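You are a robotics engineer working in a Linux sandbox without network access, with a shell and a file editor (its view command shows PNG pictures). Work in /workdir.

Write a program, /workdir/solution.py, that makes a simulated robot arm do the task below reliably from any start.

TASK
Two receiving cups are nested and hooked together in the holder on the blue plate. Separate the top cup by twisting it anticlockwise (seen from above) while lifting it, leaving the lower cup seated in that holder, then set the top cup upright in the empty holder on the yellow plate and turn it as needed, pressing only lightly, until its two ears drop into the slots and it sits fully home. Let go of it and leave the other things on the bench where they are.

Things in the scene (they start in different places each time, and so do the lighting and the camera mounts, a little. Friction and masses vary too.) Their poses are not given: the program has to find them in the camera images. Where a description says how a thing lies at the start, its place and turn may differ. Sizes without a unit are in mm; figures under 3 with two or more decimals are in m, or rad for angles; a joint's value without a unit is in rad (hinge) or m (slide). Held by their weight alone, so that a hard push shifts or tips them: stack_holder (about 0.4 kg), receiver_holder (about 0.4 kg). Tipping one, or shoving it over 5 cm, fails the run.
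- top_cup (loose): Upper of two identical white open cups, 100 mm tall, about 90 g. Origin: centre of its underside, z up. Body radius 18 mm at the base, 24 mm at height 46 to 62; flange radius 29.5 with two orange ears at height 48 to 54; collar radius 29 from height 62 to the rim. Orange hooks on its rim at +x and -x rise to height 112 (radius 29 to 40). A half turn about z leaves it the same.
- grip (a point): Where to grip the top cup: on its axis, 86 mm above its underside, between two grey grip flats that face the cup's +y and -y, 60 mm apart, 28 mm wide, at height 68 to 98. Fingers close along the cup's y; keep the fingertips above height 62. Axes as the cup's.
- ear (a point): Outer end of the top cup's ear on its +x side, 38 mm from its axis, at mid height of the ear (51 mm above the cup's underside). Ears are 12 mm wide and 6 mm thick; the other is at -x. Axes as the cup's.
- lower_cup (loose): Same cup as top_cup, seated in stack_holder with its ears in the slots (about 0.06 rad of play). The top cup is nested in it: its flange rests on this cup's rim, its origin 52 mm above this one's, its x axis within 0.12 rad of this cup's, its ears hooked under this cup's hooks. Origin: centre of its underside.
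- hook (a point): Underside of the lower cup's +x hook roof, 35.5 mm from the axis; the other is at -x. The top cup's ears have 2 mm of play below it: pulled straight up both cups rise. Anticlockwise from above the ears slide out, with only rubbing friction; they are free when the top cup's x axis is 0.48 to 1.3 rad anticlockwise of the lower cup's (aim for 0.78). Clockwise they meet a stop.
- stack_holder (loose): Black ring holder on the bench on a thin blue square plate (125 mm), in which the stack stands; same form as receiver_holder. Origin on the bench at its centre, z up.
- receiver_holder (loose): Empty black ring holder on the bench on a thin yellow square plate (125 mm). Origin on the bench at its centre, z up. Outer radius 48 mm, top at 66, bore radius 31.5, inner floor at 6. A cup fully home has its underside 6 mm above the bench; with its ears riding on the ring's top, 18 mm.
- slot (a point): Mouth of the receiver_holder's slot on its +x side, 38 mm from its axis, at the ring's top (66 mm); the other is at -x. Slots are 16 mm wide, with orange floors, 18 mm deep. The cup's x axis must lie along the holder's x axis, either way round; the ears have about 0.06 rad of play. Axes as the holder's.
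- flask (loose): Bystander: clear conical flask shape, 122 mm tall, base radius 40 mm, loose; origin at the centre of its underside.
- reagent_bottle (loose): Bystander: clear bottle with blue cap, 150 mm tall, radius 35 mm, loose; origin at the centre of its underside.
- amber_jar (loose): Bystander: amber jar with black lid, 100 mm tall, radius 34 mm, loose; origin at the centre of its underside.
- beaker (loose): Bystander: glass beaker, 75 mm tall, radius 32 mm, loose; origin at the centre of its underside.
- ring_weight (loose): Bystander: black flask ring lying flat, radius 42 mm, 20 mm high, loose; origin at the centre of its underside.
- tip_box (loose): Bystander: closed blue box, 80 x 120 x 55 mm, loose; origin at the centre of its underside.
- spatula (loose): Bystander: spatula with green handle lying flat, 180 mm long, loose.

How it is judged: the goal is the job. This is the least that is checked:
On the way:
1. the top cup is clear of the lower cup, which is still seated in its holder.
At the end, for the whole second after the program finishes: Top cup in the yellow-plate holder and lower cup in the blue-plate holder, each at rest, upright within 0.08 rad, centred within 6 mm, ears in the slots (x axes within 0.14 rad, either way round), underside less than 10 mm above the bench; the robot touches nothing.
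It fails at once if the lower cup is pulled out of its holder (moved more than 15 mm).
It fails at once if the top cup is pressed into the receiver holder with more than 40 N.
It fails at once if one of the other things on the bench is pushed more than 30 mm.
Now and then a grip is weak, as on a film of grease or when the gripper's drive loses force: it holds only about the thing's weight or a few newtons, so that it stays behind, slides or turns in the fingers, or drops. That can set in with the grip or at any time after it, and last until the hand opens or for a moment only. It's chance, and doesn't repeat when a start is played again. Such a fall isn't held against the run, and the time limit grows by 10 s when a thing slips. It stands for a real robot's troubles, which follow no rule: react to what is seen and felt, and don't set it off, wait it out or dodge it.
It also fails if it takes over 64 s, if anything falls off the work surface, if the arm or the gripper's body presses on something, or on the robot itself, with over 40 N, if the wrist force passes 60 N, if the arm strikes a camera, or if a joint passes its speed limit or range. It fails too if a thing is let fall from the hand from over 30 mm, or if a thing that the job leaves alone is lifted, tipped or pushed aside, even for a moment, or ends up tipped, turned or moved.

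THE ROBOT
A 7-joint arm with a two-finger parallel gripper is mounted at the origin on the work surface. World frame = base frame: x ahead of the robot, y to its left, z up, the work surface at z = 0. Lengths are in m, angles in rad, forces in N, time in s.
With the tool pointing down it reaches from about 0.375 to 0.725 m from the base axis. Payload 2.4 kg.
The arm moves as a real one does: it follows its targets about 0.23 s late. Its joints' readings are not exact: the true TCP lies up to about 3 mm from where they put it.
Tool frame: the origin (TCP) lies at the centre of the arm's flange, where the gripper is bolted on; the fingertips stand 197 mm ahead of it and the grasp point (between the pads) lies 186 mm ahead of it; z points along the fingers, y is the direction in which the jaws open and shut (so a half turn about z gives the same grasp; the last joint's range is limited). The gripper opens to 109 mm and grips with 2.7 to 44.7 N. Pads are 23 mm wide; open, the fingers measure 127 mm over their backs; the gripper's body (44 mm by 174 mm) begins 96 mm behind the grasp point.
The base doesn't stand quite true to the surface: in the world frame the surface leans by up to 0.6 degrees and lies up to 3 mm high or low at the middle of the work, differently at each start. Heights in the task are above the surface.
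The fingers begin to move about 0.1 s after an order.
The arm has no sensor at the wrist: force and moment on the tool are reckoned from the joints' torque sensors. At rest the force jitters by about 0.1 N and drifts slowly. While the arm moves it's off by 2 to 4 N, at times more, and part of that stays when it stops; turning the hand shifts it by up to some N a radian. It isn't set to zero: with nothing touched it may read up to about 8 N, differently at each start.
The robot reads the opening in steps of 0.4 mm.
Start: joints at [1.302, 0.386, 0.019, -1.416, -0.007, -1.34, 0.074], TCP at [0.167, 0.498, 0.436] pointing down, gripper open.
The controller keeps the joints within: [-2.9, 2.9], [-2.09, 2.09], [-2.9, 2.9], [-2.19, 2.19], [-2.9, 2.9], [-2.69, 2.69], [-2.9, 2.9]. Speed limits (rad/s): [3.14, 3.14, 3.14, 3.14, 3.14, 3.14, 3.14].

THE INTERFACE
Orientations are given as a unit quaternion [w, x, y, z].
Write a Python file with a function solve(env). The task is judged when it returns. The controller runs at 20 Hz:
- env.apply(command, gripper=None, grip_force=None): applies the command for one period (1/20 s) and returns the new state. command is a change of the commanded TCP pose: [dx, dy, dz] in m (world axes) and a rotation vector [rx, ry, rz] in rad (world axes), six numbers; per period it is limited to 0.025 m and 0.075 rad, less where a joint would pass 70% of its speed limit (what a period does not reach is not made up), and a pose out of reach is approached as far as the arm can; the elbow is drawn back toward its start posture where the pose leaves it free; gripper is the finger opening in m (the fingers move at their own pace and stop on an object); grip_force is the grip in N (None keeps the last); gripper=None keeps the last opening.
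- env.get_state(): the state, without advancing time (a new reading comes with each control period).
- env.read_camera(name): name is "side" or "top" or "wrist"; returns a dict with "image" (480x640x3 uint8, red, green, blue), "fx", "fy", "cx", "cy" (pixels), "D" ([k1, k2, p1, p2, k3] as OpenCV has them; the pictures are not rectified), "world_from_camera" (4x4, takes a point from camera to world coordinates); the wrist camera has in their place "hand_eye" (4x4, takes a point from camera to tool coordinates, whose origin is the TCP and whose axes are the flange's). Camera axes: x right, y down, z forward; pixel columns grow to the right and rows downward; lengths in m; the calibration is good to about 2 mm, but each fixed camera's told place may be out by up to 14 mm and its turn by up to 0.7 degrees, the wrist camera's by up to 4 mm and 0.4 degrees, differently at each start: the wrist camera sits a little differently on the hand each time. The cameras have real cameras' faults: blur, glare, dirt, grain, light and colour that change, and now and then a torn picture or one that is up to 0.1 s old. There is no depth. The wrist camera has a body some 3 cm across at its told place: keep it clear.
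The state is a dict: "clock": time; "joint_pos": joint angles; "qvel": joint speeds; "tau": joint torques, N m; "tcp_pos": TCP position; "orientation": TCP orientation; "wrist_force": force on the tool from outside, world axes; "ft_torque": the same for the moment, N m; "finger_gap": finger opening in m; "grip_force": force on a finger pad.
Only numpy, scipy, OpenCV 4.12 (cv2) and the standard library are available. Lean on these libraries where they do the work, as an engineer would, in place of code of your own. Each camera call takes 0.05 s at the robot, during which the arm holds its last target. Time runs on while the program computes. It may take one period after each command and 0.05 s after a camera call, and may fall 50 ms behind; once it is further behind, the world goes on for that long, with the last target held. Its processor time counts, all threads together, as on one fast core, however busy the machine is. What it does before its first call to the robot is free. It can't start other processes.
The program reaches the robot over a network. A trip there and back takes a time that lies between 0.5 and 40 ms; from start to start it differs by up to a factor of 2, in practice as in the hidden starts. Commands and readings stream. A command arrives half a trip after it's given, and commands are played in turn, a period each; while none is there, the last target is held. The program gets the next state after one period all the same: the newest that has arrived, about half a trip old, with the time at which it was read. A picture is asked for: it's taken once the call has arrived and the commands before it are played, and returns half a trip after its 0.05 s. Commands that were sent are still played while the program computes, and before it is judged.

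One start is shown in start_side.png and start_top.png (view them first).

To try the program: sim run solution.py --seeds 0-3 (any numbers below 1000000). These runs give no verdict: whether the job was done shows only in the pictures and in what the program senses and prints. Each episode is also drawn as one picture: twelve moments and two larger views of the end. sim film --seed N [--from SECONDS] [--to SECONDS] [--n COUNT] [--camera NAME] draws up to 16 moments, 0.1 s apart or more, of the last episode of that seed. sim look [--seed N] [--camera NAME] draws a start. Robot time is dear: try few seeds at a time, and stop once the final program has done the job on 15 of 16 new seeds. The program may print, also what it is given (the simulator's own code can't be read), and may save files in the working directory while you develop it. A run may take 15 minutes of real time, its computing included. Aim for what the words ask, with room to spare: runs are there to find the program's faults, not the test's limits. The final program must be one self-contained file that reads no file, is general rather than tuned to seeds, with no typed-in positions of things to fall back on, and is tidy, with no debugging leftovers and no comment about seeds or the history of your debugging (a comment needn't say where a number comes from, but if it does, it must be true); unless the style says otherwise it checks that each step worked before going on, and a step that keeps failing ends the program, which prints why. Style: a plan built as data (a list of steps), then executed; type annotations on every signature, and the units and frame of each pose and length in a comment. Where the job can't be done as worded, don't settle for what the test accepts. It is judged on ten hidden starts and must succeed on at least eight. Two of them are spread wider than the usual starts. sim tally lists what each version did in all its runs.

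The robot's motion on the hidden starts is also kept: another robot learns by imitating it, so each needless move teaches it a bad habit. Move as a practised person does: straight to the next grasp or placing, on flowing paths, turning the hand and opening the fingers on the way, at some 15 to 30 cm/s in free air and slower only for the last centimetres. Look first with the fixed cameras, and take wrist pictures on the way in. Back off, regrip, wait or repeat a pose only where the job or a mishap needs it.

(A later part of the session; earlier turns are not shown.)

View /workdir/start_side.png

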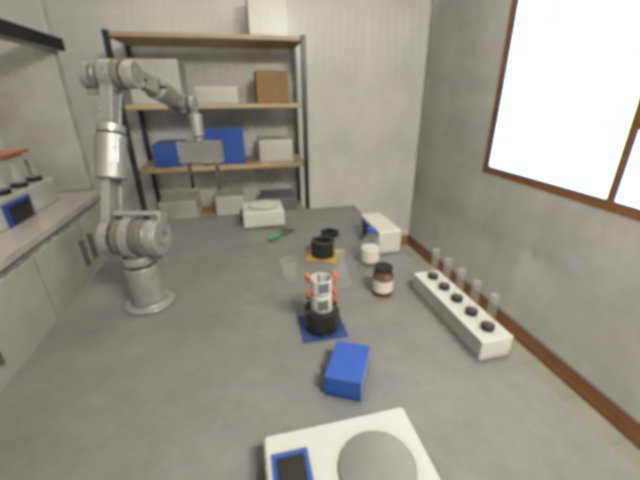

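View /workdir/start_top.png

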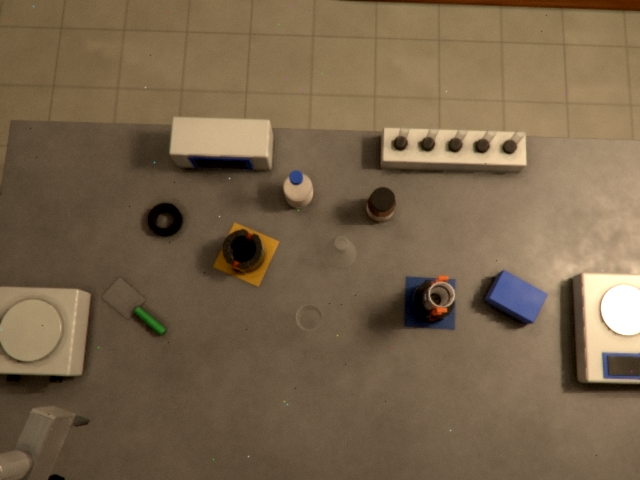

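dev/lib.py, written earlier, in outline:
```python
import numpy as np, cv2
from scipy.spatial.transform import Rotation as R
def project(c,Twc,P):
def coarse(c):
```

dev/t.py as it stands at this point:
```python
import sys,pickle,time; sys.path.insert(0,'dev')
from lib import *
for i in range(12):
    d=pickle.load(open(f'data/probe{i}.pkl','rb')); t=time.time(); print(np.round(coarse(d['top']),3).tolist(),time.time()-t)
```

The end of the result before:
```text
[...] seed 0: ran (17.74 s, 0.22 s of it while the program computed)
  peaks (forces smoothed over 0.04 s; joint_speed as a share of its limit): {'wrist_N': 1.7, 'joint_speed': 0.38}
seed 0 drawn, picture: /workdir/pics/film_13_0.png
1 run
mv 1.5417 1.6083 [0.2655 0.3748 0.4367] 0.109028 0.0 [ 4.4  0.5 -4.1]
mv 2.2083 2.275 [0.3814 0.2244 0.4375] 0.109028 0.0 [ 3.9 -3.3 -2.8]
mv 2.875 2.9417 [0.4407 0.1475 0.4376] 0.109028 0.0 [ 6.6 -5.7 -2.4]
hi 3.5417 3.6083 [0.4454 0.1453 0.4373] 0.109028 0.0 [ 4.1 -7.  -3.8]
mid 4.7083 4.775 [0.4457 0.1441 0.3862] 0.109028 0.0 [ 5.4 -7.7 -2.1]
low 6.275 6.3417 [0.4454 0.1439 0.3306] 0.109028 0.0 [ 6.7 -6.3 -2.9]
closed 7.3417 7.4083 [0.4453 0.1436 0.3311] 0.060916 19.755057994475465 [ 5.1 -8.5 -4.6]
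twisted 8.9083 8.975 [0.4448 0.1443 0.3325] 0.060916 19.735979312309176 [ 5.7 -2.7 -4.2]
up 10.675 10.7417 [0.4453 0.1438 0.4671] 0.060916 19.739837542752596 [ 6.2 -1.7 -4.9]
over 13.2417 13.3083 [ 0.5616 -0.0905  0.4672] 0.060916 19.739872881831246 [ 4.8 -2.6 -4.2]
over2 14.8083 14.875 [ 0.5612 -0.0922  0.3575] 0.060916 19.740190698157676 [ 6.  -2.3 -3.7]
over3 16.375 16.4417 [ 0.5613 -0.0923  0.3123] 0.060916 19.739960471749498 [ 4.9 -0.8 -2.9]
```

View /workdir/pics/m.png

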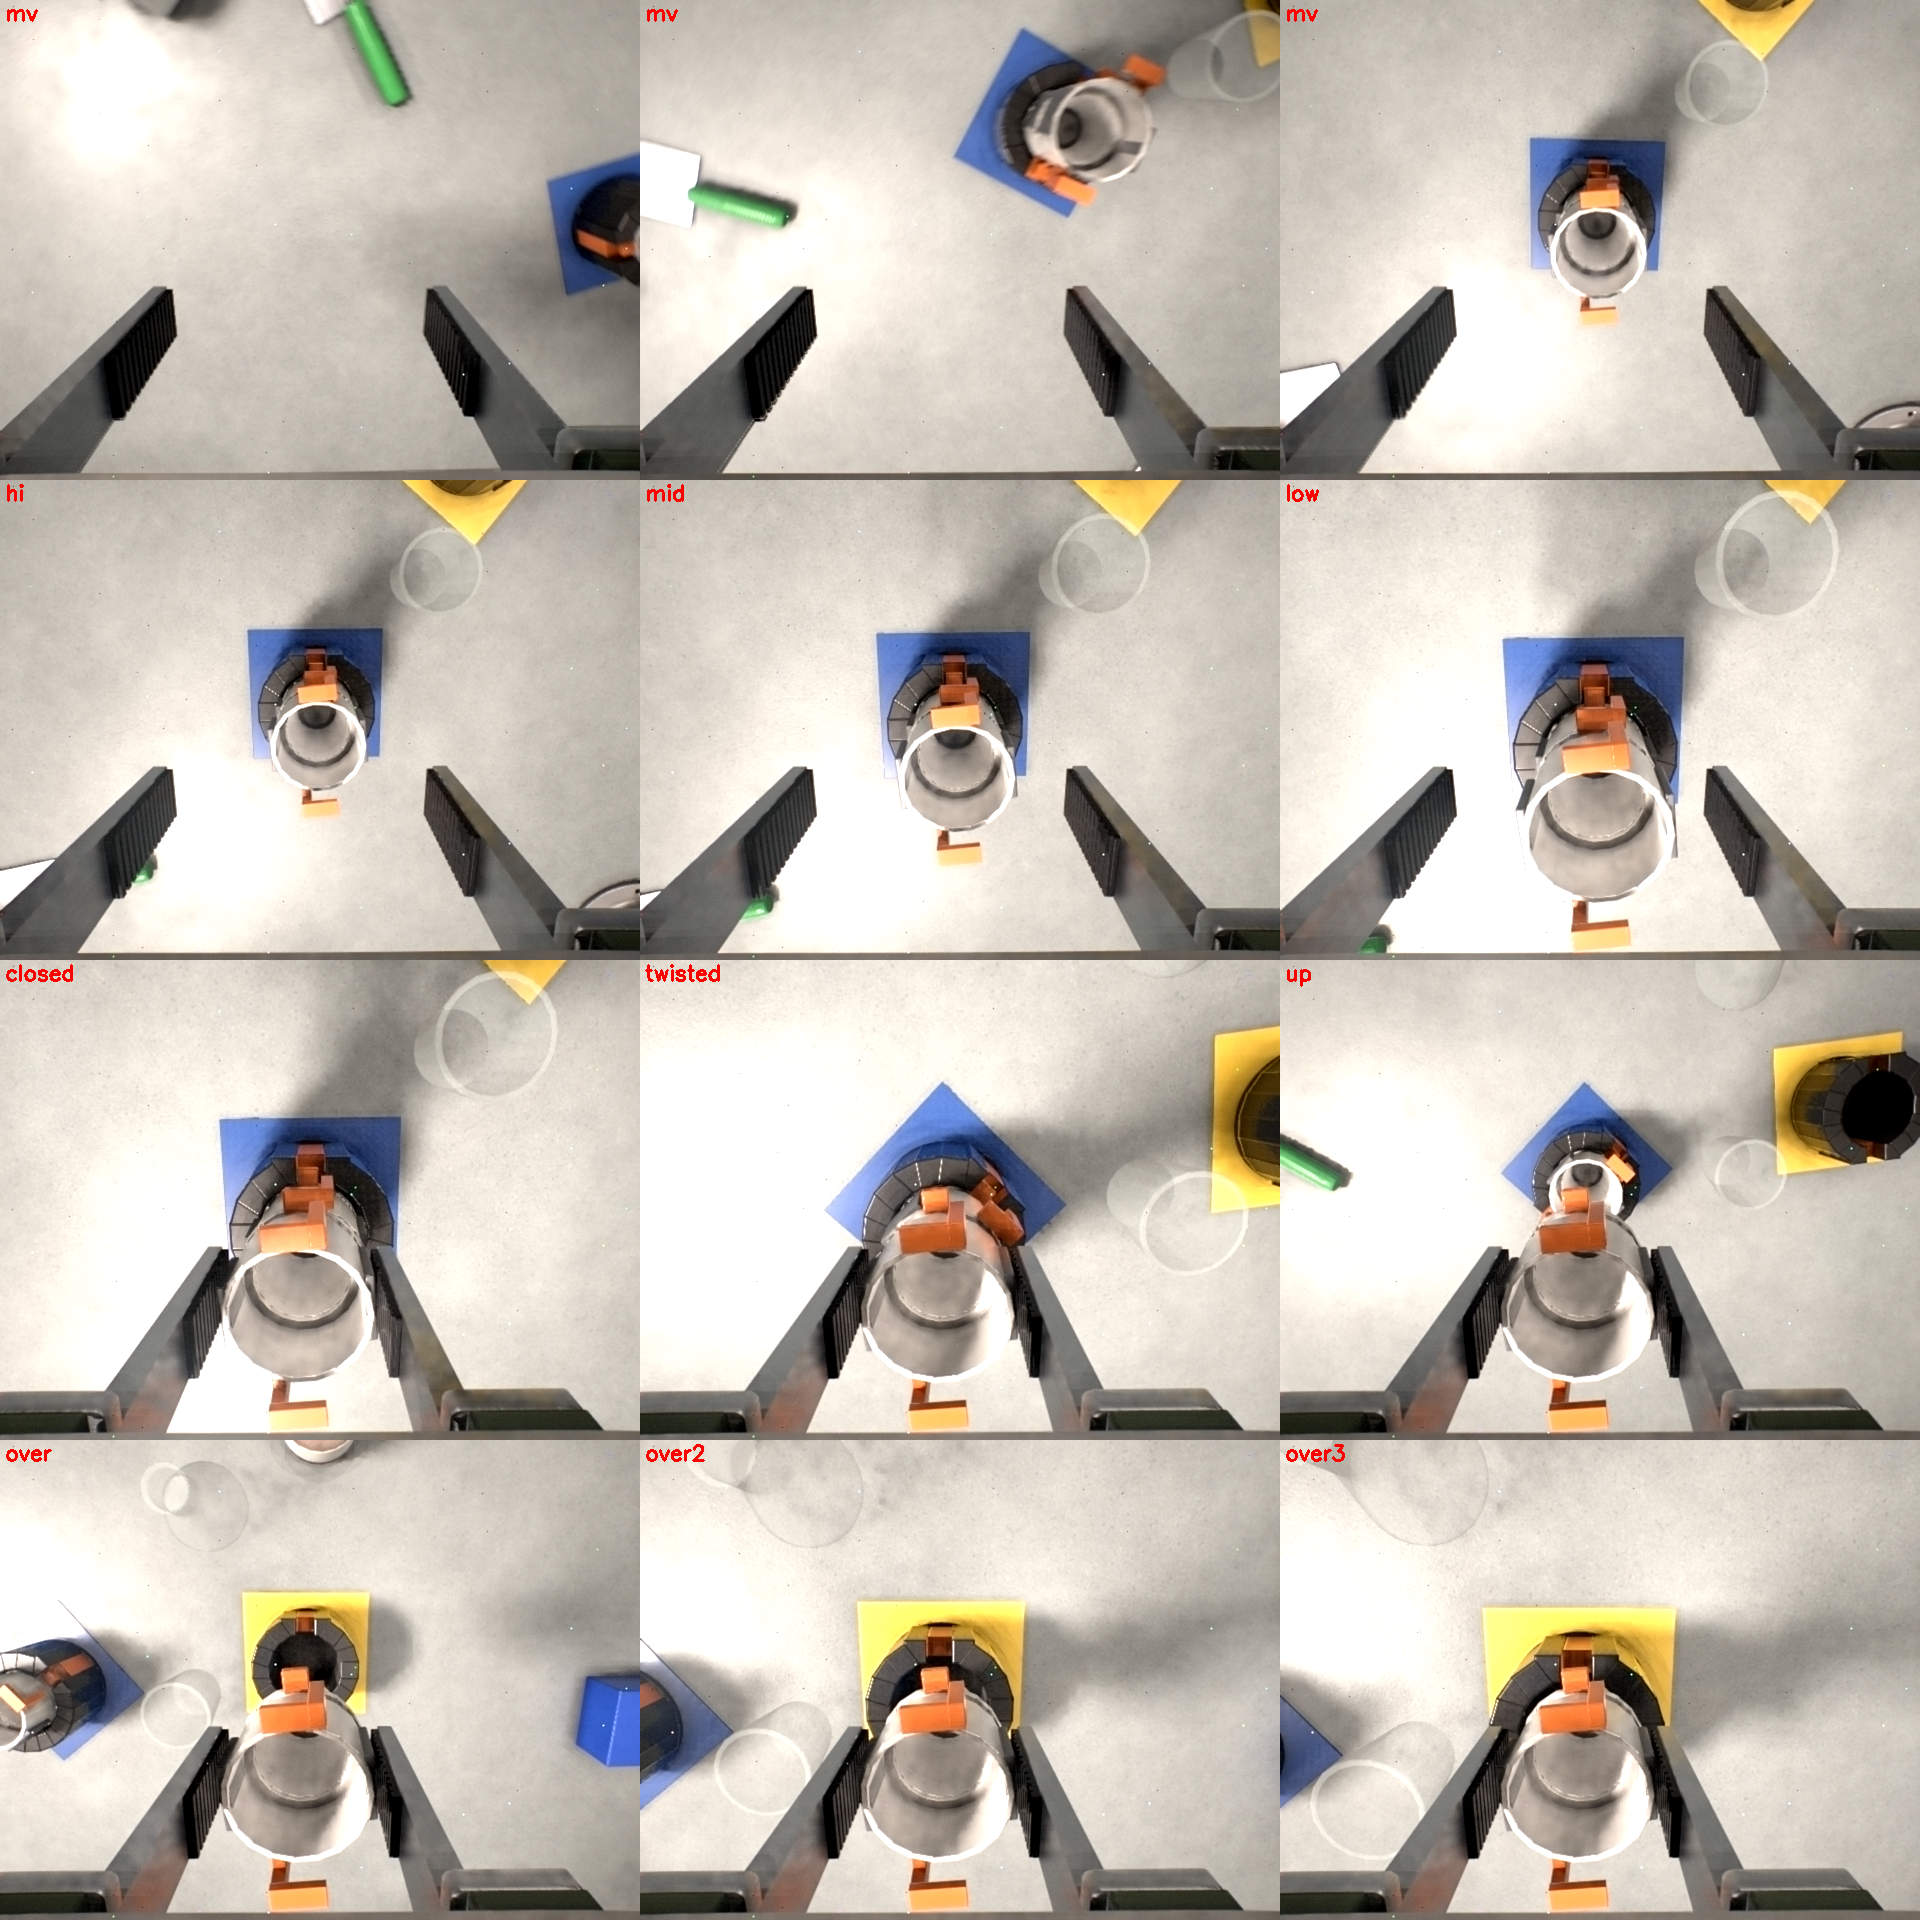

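```bash
cd /workdir; python3 -c "import matplotlib; print(matplotlib.__version__)"; cat > dev/t.py <<'E'
import sys,pickle,time; sys.path.insert(0,'dev')
from lib import *
d=pickle.load(open('data/ex0.pkl','rb'))
for s,p,q in d['log'][:60]+d['log'][110:200:2]:
    print(round(s['clock'],3),(p*1000).round(1),(s['tcp_pos']*1000).round(1),s['wrist_force'].round(1),s['ft_torque'].round(2),round(s['finger_gap'],4),round(s['grip_force'],1),(R.from_quat(s['orientation'],scalar_first=True)*R.from_quat(q).inv()).as_rotvec().round(4))
P={t:c['image'][...,::-1] for t,c,a,b in d['pics']}
cv2.imwrite('pics/m.png',np.hstack([cv2.resize(P[k][150:480,200:420],None,fx=3,fy=3,interpolation=cv2.INTER_CUBIC) for k in('low','twisted','over3')]))
E
python3 dev/t.py
```

View /workdir/pics/m.png

```text
0.325 [165.8 497.9 434.6] [165.8 497.9 434.7] [ 1.7  1.4 -2.5] [ 0.16 -0.39 -0.09] 0.109 0.0 [ 0.     -0.      0.0001]
0.375 [165.9 497.7 434.6] [165.8 497.9 434.7] [ 1.7  1.3 -2.5] [ 0.16 -0.38 -0.1 ] 0.109 0.0 [ 0.     -0.      0.0011]
0.425 [166.3 497.2 434.6] [165.8 497.9 434.7] [ 1.7  1.3 -2.5] [ 0.15 -0.39 -0.09] 0.109 0.0 [ 0.0001 -0.      0.0036]
0.475 [167.  496.3 434.6] [165.8 497.9 434.7] [ 1.7  1.1 -3. ] [ 0.13 -0.4  -0.09] 0.109 0.0 [ 0.0001 -0.      0.0083]
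0.525 [168.2 494.9 434.6] [165.8 497.8 434.8] [ 1.5  1.1 -3. ] [ 0.12 -0.37 -0.08] 0.109 0.0 [ 0.0003 -0.0001  0.0155]
0.575 [169.8 492.8 434.7] [165.9 497.6 435. ] [ 1.6  1.8 -3.9] [ 0.19 -0.41 -0.11] 0.109 0.0 [ 0.0006 -0.0006  0.0248]
0.625 [171.9 490.1 434.7] [166.1 497.3 435.5] [ 1.8  1.3 -3.3] [ 0.11 -0.45 -0.09] 0.109 0.0 [ 0.0012 -0.0013  0.0365]
0.675 [174.6 486.6 434.7] [166.3 496.5 435.8] [ 1.   2.  -3.5] [ 0.23 -0.34 -0.11] 0.109 0.0 [ 0.001  -0.002   0.0507]
0.725 [177.9 482.4 434.7] [167.5 495.  435.9] [ 1.3  3.3 -4. ] [ 0.45 -0.39 -0.17] 0.109 0.0 [ 0.0009 -0.0028  0.0672]
0.775 [181.9 477.4 434.7] [169.7 492.8 435.9] [-0.5  3.5 -3.4] [ 0.5  -0.07 -0.13] 0.109 0.0 [ 0.0006 -0.0033  0.082 ]
0.825 [186.5 471.5 434.7] [172.1 490.  435.9] [ 0.8  3.3 -2.5] [ 0.48 -0.27 -0.15] 0.109 0.0 [ 0.0004 -0.0034  0.0979]
0.875 [191.7 464.9 434.8] [175.1 486.6 435.9] [ 0.3  3.4 -2.6] [ 0.47 -0.15 -0.12] 0.109 0.0 [ 0.0002 -0.0034  0.1143]
0.992 [197.6 457.4 434.8] [183.8 476.4 436.1] [ 2.6  3.3 -3.7] [ 0.46 -0.57 -0.2 ] 0.109 0.0 [-0.0006 -0.004   0.0996]
1.042 [204.1 449.2 434.8] [187.6 472.2 436.1] [ 0.4  3.  -2.7] [ 0.42 -0.16 -0.11] 0.109 0.0 [-0.0007 -0.0039  0.1199]
1.092 [211.2 440.2 434.9] [191.2 467.9 436.1] [ 1.2  2.4 -3.2] [ 0.27 -0.3  -0.11] 0.109 0.0 [-0.0002 -0.004   0.1439]
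1.142 [218.8 430.5 434.9] [194.8 463.  436.1] [ 1.8  2.9 -3.7] [ 0.34 -0.41 -0.14] 0.109 0.0 [-0.0005 -0.0038  0.1691]
1.192 [226.9 420.1 434.9] [198.9 457.2 436. ] [ 1.2  4.1 -3.5] [ 0.54 -0.41 -0.2 ] 0.109 0.0 [-1.00e-04 -2.80e-03  1.92e-01]
1.242 [235.6 409.1 435. ] [204.8 450.  436.1] [ 0.9  2.9 -2.9] [ 0.36 -0.27 -0.12] 0.109 0.0 [-0.0006 -0.0033  0.2118]
1.292 [244.7 397.6 435. ] [211.4 441.9 436.2] [ 0.8  1.6 -2.7] [ 0.16 -0.23 -0.07] 0.109 0.0 [-0.0009 -0.0034  0.2295]
1.342 [254.1 385.5 435.1] [218.6 433.  436.3] [ 2.2  1.4 -3. ] [ 0.11 -0.46 -0.12] 0.109 0.0 [-0.0011 -0.0034  0.2454]
1.392 [263.9 373.1 435.1] [226.4 423.4 436.4] [ 2.6  3.3 -4.8] [ 0.35 -0.61 -0.2 ] 0.109 0.0 [-0.0013 -0.0034  0.2596]
1.442 [273.9 360.4 435.2] [234.7 413.1 436.5] [ 4.   1.8 -2.6] [ 0.21 -0.78 -0.2 ] 0.109 0.0 [-0.0015 -0.0034  0.2719]
1.492 [284.1 347.4 435.2] [243.5 402.2 436.5] [ 3.8  1.8 -3.4] [ 0.15 -0.73 -0.2 ] 0.109 0.0 [-0.0017 -0.0033  0.2825]
1.542 [294.5 334.2 435.3] [252.7 390.8 436.6] [ 3.1  0.9 -3.8] [-0.04 -0.6  -0.15] 0.109 0.0 [-0.0019 -0.0032  0.2912]
1.658 [304.9 320.9 435.3] [275.1 362.9 436.8] [ 3.5  1.9 -4.4] [ 0.15 -0.64 -0.18] 0.109 0.0 [-0.0027 -0.0031  0.2144]
1.708 [315.3 307.7 435.4] [284.1 351.8 436.9] [ 6.  -1.  -3.4] [-0.25 -0.91 -0.2 ] 0.109 0.0 [-0.0038 -0.0044  0.2283]
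1.758 [325.7 294.5 435.4] [290.8 342.7 436.9] [ 4.4  0.9 -4.4] [-0.03 -0.8  -0.22] 0.109 0.0 [-0.0031 -0.0026  0.2494]
1.808 [335.9 281.5 435.5] [297.1 334.2 436.8] [ 5.2 -0.8 -3.1] [-0.29 -0.91 -0.23] 0.109 0.0 [-0.0026 -0.0023  0.2716]
1.858 [345.9 268.8 435.5] [305.1 324.2 436.8] [ 4.9  0.2 -3.1] [-0.09 -0.87 -0.24] 0.109 0.0 [-0.0016 -0.0015  0.2826]
1.908 [355.7 256.3 435.6] [314.5 312.4 436.9] [ 5.2 -0.9 -3.9] [-0.33 -0.87 -0.24] 0.109 0.0 [-0.0024 -0.0017  0.2873]
1.958 [365.1 244.3 435.6] [324.  300.4 437. ] [ 5.2 -0.6 -3.6] [-0.24 -0.86 -0.24] 0.109 0.0 [-0.0021 -0.0017  0.288 ]
2.008 [374.2 232.8 435.7] [333.5 288.  437.6] [ 4.3 -1.2 -2.9] [-0.36 -0.69 -0.19] 0.109 0.0 [-0.0011 -0.0024  0.2844]
2.058 [382.8 221.8 435.7] [342.8 275.4 437.8] [ 4.8 -2.5 -3.8] [-0.63 -0.76 -0.24] 0.109 0.0 [-0.001  -0.0022  0.2777]
2.108 [391.  211.4 435.7] [351.8 262.9 437.4] [ 6.1 -1.7 -4.4] [-0.46 -1.   -0.3 ] 0.109 0.0 [-0.0016 -0.0006  0.2678]
2.158 [398.6 201.7 435.8] [360.9 250.9 437.4] [ 6.4 -2.6 -3.8] [-0.61 -1.07 -0.33] 0.109 0.0 [-0.0019  0.0004  0.2548]
2.208 [405.7 192.7 435.8] [369.8 239.4 437.4] [ 3.4 -2.2 -3.3] [-0.52 -0.56 -0.19] 0.109 0.0 [-0.0017  0.0004  0.2419]
2.325 [412.2 184.5 435.8] [389.4 213.5 437.5] [ 6.7 -5.5 -4.2] [-1.01 -0.95 -0.36] 0.109 0.0 [-0.0022 -0.001   0.1556]
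2.375 [418.1 177.  435.9] [395.2 205.  437.7] [ 4.9 -5.5 -3.1] [-0.95 -0.7  -0.27] 0.109 0.0 [-0.0036 -0.0007  0.1548]
2.425 [423.3 170.3 435.9] [400.2 198.7 437.6] [ 5.5 -5.  -2.7] [-0.94 -0.86 -0.33] 0.109 0.0 [-0.0019  0.0003  0.1536]
2.475 [427.9 164.5 435.9] [405.2 192.5 437.6] [ 5.6 -5.3 -3.8] [-1.03 -0.85 -0.36] 0.109 0.0 [-0.0015  0.      0.1514]
2.525 [431.8 159.5 435.9] [410.1 186.3 437.7] [ 5.5 -4.9 -2.1] [-0.9  -0.91 -0.34] 0.109 0.0 [-0.0014 -0.      0.1437]
2.575 [435.2 155.2 436. ] [415.  180.3 437.7] [ 5.6 -5.7 -2.4] [-1.07 -0.88 -0.37] 0.109 0.0 [-1.400e-03  1.000e-04  1.319e-01]
2.625 [437.9 151.8 436. ] [419.8 174.1 437.7] [ 5.1 -5.7 -4. ] [-1.07 -0.72 -0.34] 0.109 0.0 [-0.0015  0.      0.1167]
2.675 [440.  149.1 436. ] [424.3 167.9 437.8] [ 5.3 -4.5 -3.1] [-0.87 -0.8  -0.31] 0.109 0.0 [-0.0016  0.0001  0.0998]
2.725 [441.6 147.  436. ] [428.6 162.  437.8] [ 4.8 -6.2 -3.7] [-1.18 -0.71 -0.37] 0.109 0.0 [-0.0017  0.0002  0.0824]
2.775 [442.7 145.6 436. ] [432.6 156.4 437.9] [ 5.2 -6.1 -3.4] [-1.02 -0.7  -0.32] 0.109 0.0 [-0.0029 -0.0003  0.0646]
2.825 [443.5 144.7 436. ] [435.6 152.7 437.9] [ 4.9 -6.8 -1.9] [-1.21 -0.78 -0.39] 0.109 0.0 [-0.0027 -0.0002  0.05  ]
2.875 [443.8 144.2 436. ] [438.1 149.9 437.8] [ 5.6 -6.3 -3.6] [-1.15 -0.82 -0.37] 0.109 0.0 [-0.003  -0.0001  0.0372]
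2.992 [444. 144. 436.] [442.  146.3 437.5] [ 5.1 -5.4 -3.6] [-1.01 -0.75 -0.34] 0.109 0.0 [-0.0023  0.0006  0.0155]
3.042 [444. 144. 436.] [443.  145.5 437.4] [ 6.  -5.1 -3.5] [-0.98 -0.92 -0.36] 0.109 0.0 [-0.0026  0.0008  0.0104]
3.092 [444. 144. 436.] [443.7 145.  437.4] [ 6.4 -5.7 -3.9] [-1.12 -0.94 -0.39] 0.109 0.0 [-0.0028  0.0009  0.0068]
3.142 [444. 144. 436.] [444.2 144.7 437.2] [ 5.9 -7.4 -4. ] [-1.39 -0.85 -0.44] 0.109 0.0 [-0.0032  0.0011  0.0043]
3.192 [444. 144. 436.] [444.7 144.6 436.9] [ 5.9 -7.2 -3.6] [-1.32 -0.87 -0.43] 0.109 0.0 [-0.0036  0.0016  0.0028]
3.242 [444. 144. 436.] [445.1 144.6 436.6] [ 5.6 -7.1 -2.8] [-1.3  -0.89 -0.43] 0.109 0.0 [-0.0042  0.0021  0.0018]
3.292 [444. 144. 436.] [445.5 144.7 436.3] [ 5.2 -6.8 -2.6] [-1.24 -0.82 -0.4 ] 0.109 0.0 [-0.0048  0.0026  0.0012]
3.342 [444. 144. 436.] [445.8 144.8 436.4] [ 4.9 -6.9 -2.8] [-1.26 -0.75 -0.4 ] 0.109 0.0 [-0.0048  0.0024  0.001 ]
3.392 [444. 144. 436.] [445.9 144.9 436.7] [ 4.7 -7.3 -2.7] [-1.32 -0.69 -0.4 ] 0.109 0.0 [-0.0046  0.0017  0.001 ]
3.442 [444. 144. 436.] [446.  144.9 437.1] [ 4.2 -7.2 -3.1] [-1.34 -0.59 -0.38] 0.109 0.0 [-0.0043  0.0009  0.0011]
3.492 [444. 144. 436.] [445.8 145.  437.2] [ 3.7 -6.7 -2.7] [-1.23 -0.53 -0.35] 0.109 0.0 [-0.0041  0.0007  0.0013]
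3.542 [444. 144. 436.] [445.6 145.1 437.3] [ 4.  -6.5 -3.1] [-1.18 -0.57 -0.35] 0.109 0.0 [-0.004   0.0006  0.0017]
6.225 [444. 144. 330.] [445.4 143.9 331. ] [ 6.4 -7.2 -2.9] [-1.31 -1.01 -0.45] 0.109 0.0 [-0.004   0.0015 -0.0003]
6.392 [444. 144. 330.] [445.5 143.9 330.4] [ 6.8 -6.8 -2.5] [-1.22 -1.07 -0.44] 0.109 0.0 [-0.0046  0.0026 -0.0003]
6.492 [444. 144. 330.] [445.5 144.  330.1] [ 6.5 -6.6 -2.2] [-1.19 -1.03 -0.43] 0.1067 0.0 [-0.0049  0.003  -0.0003]
6.592 [444. 144. 330.] [445.5 143.9 330.3] [ 6.2 -6.5 -2.2] [-1.18 -0.99 -0.42] 0.0943 0.0 [-0.0047  0.0026 -0.0003]
6.692 [444. 144. 330.] [445.4 143.9 330.7] [ 6.2 -6.  -2.5] [-1.11 -0.97 -0.4 ] 0.0795 0.0 [-0.0043  0.002  -0.0003]
6.792 [444. 144. 330.] [444.8 143.5 330.9] [ 4.3 -7.3 -2.8] [-1.33 -0.64 -0.38] 0.0652 0.3 [-0.0058  0.0053  0.0028]
6.892 [444. 144. 330.] [445.  142.7 331. ] [ 4.3 -6.5 -2.4] [-1.26 -0.51 -0.33] 0.0609 19.8 [-0.0056  0.0047  0.0004]
6.992 [444. 144. 330.] [445.5 141.7 331. ] [ 3.7 -6.5 -3.2] [-1.24 -0.34 -0.34] 0.0609 19.7 [-0.0046  0.0038 -0.0033]
7.092 [444. 144. 330.] [445.3 142.1 331. ] [ 3.  -7.5 -3.1] [-1.49 -0.26 -0.35] 0.0609 19.8 [-0.0051  0.0034 -0.0025]
7.192 [444. 144. 330.] [445.4 142.8 331.1] [ 4.4 -7.2 -3.6] [-1.42 -0.52 -0.37] 0.0609 19.8 [-0.0044  0.002  -0.0017]
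7.292 [444. 144. 330.] [445.4 143.3 331.1] [ 4.9 -7.7 -4.4] [-1.56 -0.62 -0.41] 0.0609 19.8 [-0.0043  0.0016 -0.0009]
7.458 [444. 144. 330.] [445.3 143.7 331.1] [ 5.4 -8.8 -4.9] [-1.73 -0.72 -0.46] 0.0609 19.8 [-0.004   0.0011 -0.0012]
7.558 [444. 144. 330.] [445.3 143.8 331.2] [ 5.9 -8.4 -4.7] [-1.63 -0.8  -0.46] 0.0609 19.8 [-0.0039  0.0009 -0.0205]
7.658 [444.  144.  330.1] [445.3 143.9 331.2] [ 6.3 -7.9 -5. ] [-1.6  -0.88 -0.49] 0.0609 19.8 [-0.0038  0.0008 -0.0776]
7.758 [444.  144.  330.2] [445.3 143.9 331.3] [ 6.3 -7.5 -4.6] [-1.51 -0.9  -0.45] 0.0609 19.7 [-0.0038  0.0004 -0.1512]
7.858 [444.  144.  330.4] [445.3 144.  331.3] [ 6.6 -8.3 -3.2] [-1.57 -1.02 -0.49] 0.0609 19.7 [-0.0037 -0.     -0.2271]
7.958 [444.  144.  330.6] [445.3 144.1 331.4] [ 4.2 -7.9 -4.1] [-1.52 -0.6  -0.39] 0.0609 19.7 [-0.0032 -0.0005 -0.2811]
8.058 [444.  144.  330.8] [445.4 144.3 331.6] [ 6.8 -5.9 -4.5] [-1.17 -1.06 -0.42] 0.0609 19.7 [-0.0024 -0.0012 -0.2981]
8.158 [444.  144.  330.9] [445.4 144.4 331.8] [ 6.6 -5.5 -5.1] [-1.13 -1.04 -0.4 ] 0.0609 19.7 [-0.0019 -0.0019 -0.2726]
8.258 [444. 144. 331.] [445.4 144.4 332. ] [ 5.9 -4.4 -4.5] [-0.91 -0.91 -0.32] 0.0609 19.7 [-0.0018 -0.0023 -0.2082]
8.358 [444. 144. 331.] [445.4 144.4 332.2] [ 5.9 -4.6 -4.7] [-0.93 -0.96 -0.32] 0.0609 19.7 [-0.0016 -0.0025 -0.1301]
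8.458 [444. 144. 331.] [445.4 144.4 332.3] [ 6.  -3.3 -4.4] [-0.73 -0.97 -0.32] 0.0609 19.7 [-0.0016 -0.0027 -0.0656]
8.558 [444. 144. 331.] [445.3 144.5 332.3] [ 5.5 -1.9 -4.2] [-0.48 -0.88 -0.28] 0.0609 19.7 [-0.0016 -0.0029 -0.0296]
8.658 [444. 144. 331.] [445.2 144.8 332.3] [ 5.  -3.3 -4.7] [-0.72 -0.81 -0.26] 0.0609 19.7 [-0.002  -0.0029 -0.0119]
8.758 [444. 144. 331.] [445.  145.5 332.3] [ 6.2 -2.9 -5. ] [-0.71 -1.02 -0.31] 0.0609 19.7 [-0.0022 -0.003  -0.0025]
8.858 [444. 144. 331.] [444.8 145.4 332.4] [ 6.1 -2.4 -4.1] [-0.53 -1.   -0.3 ] 0.0609 19.7 [-0.0028 -0.0031  0.0017]
9.025 [444.  144.  331.1] [444.8 144.  332.5] [ 4.9 -2.7 -4.4] [-0.57 -0.82 -0.25] 0.0609 19.7 [-0.003  -0.0027  0.0005]
9.125 [444.  144.  333.2] [444.8 143.7 332.5] [ 4.8 -2.5 -4.4] [-0.55 -0.8  -0.24] 0.0609 19.7 [-0.0029 -0.0029  0.    ]
9.225 [444.  144.  339.7] [444.8 143.6 332.9] [ 4.5 -2.7 -4.1] [-0.54 -0.76 -0.23] 0.0609 19.7 [-0.003  -0.0025 -0.0002]
9.325 [444.  144.  351.6] [445.2 143.8 334.8] [ 5.7 -1.7 -5. ] [-0.43 -0.96 -0.29] 0.0609 19.7 [-0.0037 -0.0009 -0.0016]
9.425 [444.  144.  368.2] [445.5 143.8 341.2] [ 4.3 -3.  -6.5] [-0.73 -0.72 -0.22] 0.0609 19.7 [-0.004  -0.0006 -0.0032]
9.525 [444. 144. 388.] [445.7 143.8 352.5] [ 6.4 -2.6 -5.9] [-0.65 -1.08 -0.31] 0.0609 19.7 [-0.0039 -0.0013 -0.0026]
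9.625 [444. 144. 409.] [445.9 143.9 367.5] [ 6.5 -1.7 -5.8] [-0.5  -1.08 -0.31] 0.0609 19.7 [-0.0037 -0.0018 -0.0026]
9.725 [444.  144.  428.8] [446.1 144.  385.5] [ 7.1 -3.1 -5.5] [-0.73 -1.23 -0.35] 0.0609 19.7 [-0.0036 -0.0022 -0.0026]
9.825 [444.  144.  445.4] [446.2 144.1 404.8] [ 6.3 -2.3 -5.1] [-0.57 -1.06 -0.3 ] 0.0609 19.7 [-0.0035 -0.0027 -0.0026]
9.925 [444.  144.  457.3] [446.2 144.  423.4] [ 6.2 -2.8 -3.9] [-0.62 -1.03 -0.29] 0.0609 19.7 [-0.0035 -0.0031 -0.0027]
10.025 [444.  144.  463.8] [446.1 144.  439.6] [ 4.8 -1.2 -6.3] [-0.46 -0.8  -0.23] 0.0609 19.7 [-0.0035 -0.0036 -0.0028]
10.125 [444.  144.  465.9] [445.9 143.9 451.8] [ 7.6 -0.5 -4.8] [-0.28 -1.28 -0.36] 0.0609 19.7 [-0.0034 -0.0038 -0.0027]
10.225 [444. 144. 466.] [445.6 143.8 459.6] [ 6.1 -3.5 -6.1] [-0.87 -1.03 -0.31] 0.0609 19.7 [-0.0035 -0.0031 -0.002 ]
10.325 [444. 144. 466.] [445.5 143.8 463.7] [ 6.3 -2.5 -4.5] [-0.6  -1.08 -0.31] 0.0609 19.7 [-0.0034 -0.0025 -0.0014]
10.425 [444. 144. 466.] [445.4 143.8 465.5] [ 6.3 -2.  -5. ] [-0.51 -1.04 -0.29] 0.0609 19.7 [-0.0033 -0.0019 -0.0009]
10.525 [444. 144. 466.] [445.4 144.  466.4] [ 5.7 -1.6 -5.7] [-0.47 -0.96 -0.27] 0.0609 19.7 [-0.0031 -0.0016 -0.0004]
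10.625 [444. 144. 466.] [445.4 143.8 466.8] [ 6.  -1.7 -5.1] [-0.47 -1.02 -0.29] 0.0609 19.7 [-0.0032 -0.0017 -0.0005]
10.792 [444. 144. 466.] [445.3 143.8 467.1] [ 6.  -1.8 -4.9] [-0.47 -1.02 -0.3 ] 0.0609 19.7 [-0.0032 -0.0019 -0.0005]
10.892 [444.4 143.1 466. ] [445.3 143.8 467.2] [ 6.  -1.7 -4.4] [-0.44 -1.02 -0.29] 0.0609 19.7 [-0.0032 -0.0021 -0.0009]
Traceback (most recent call last):
  File "<string>", line 1, in <module>
    import matplotlib; print(matplotlib.__version__)
    ^^^^^^^^^^^^^^^^^
ModuleNotFoundError: No module named 'matplotlib'
```

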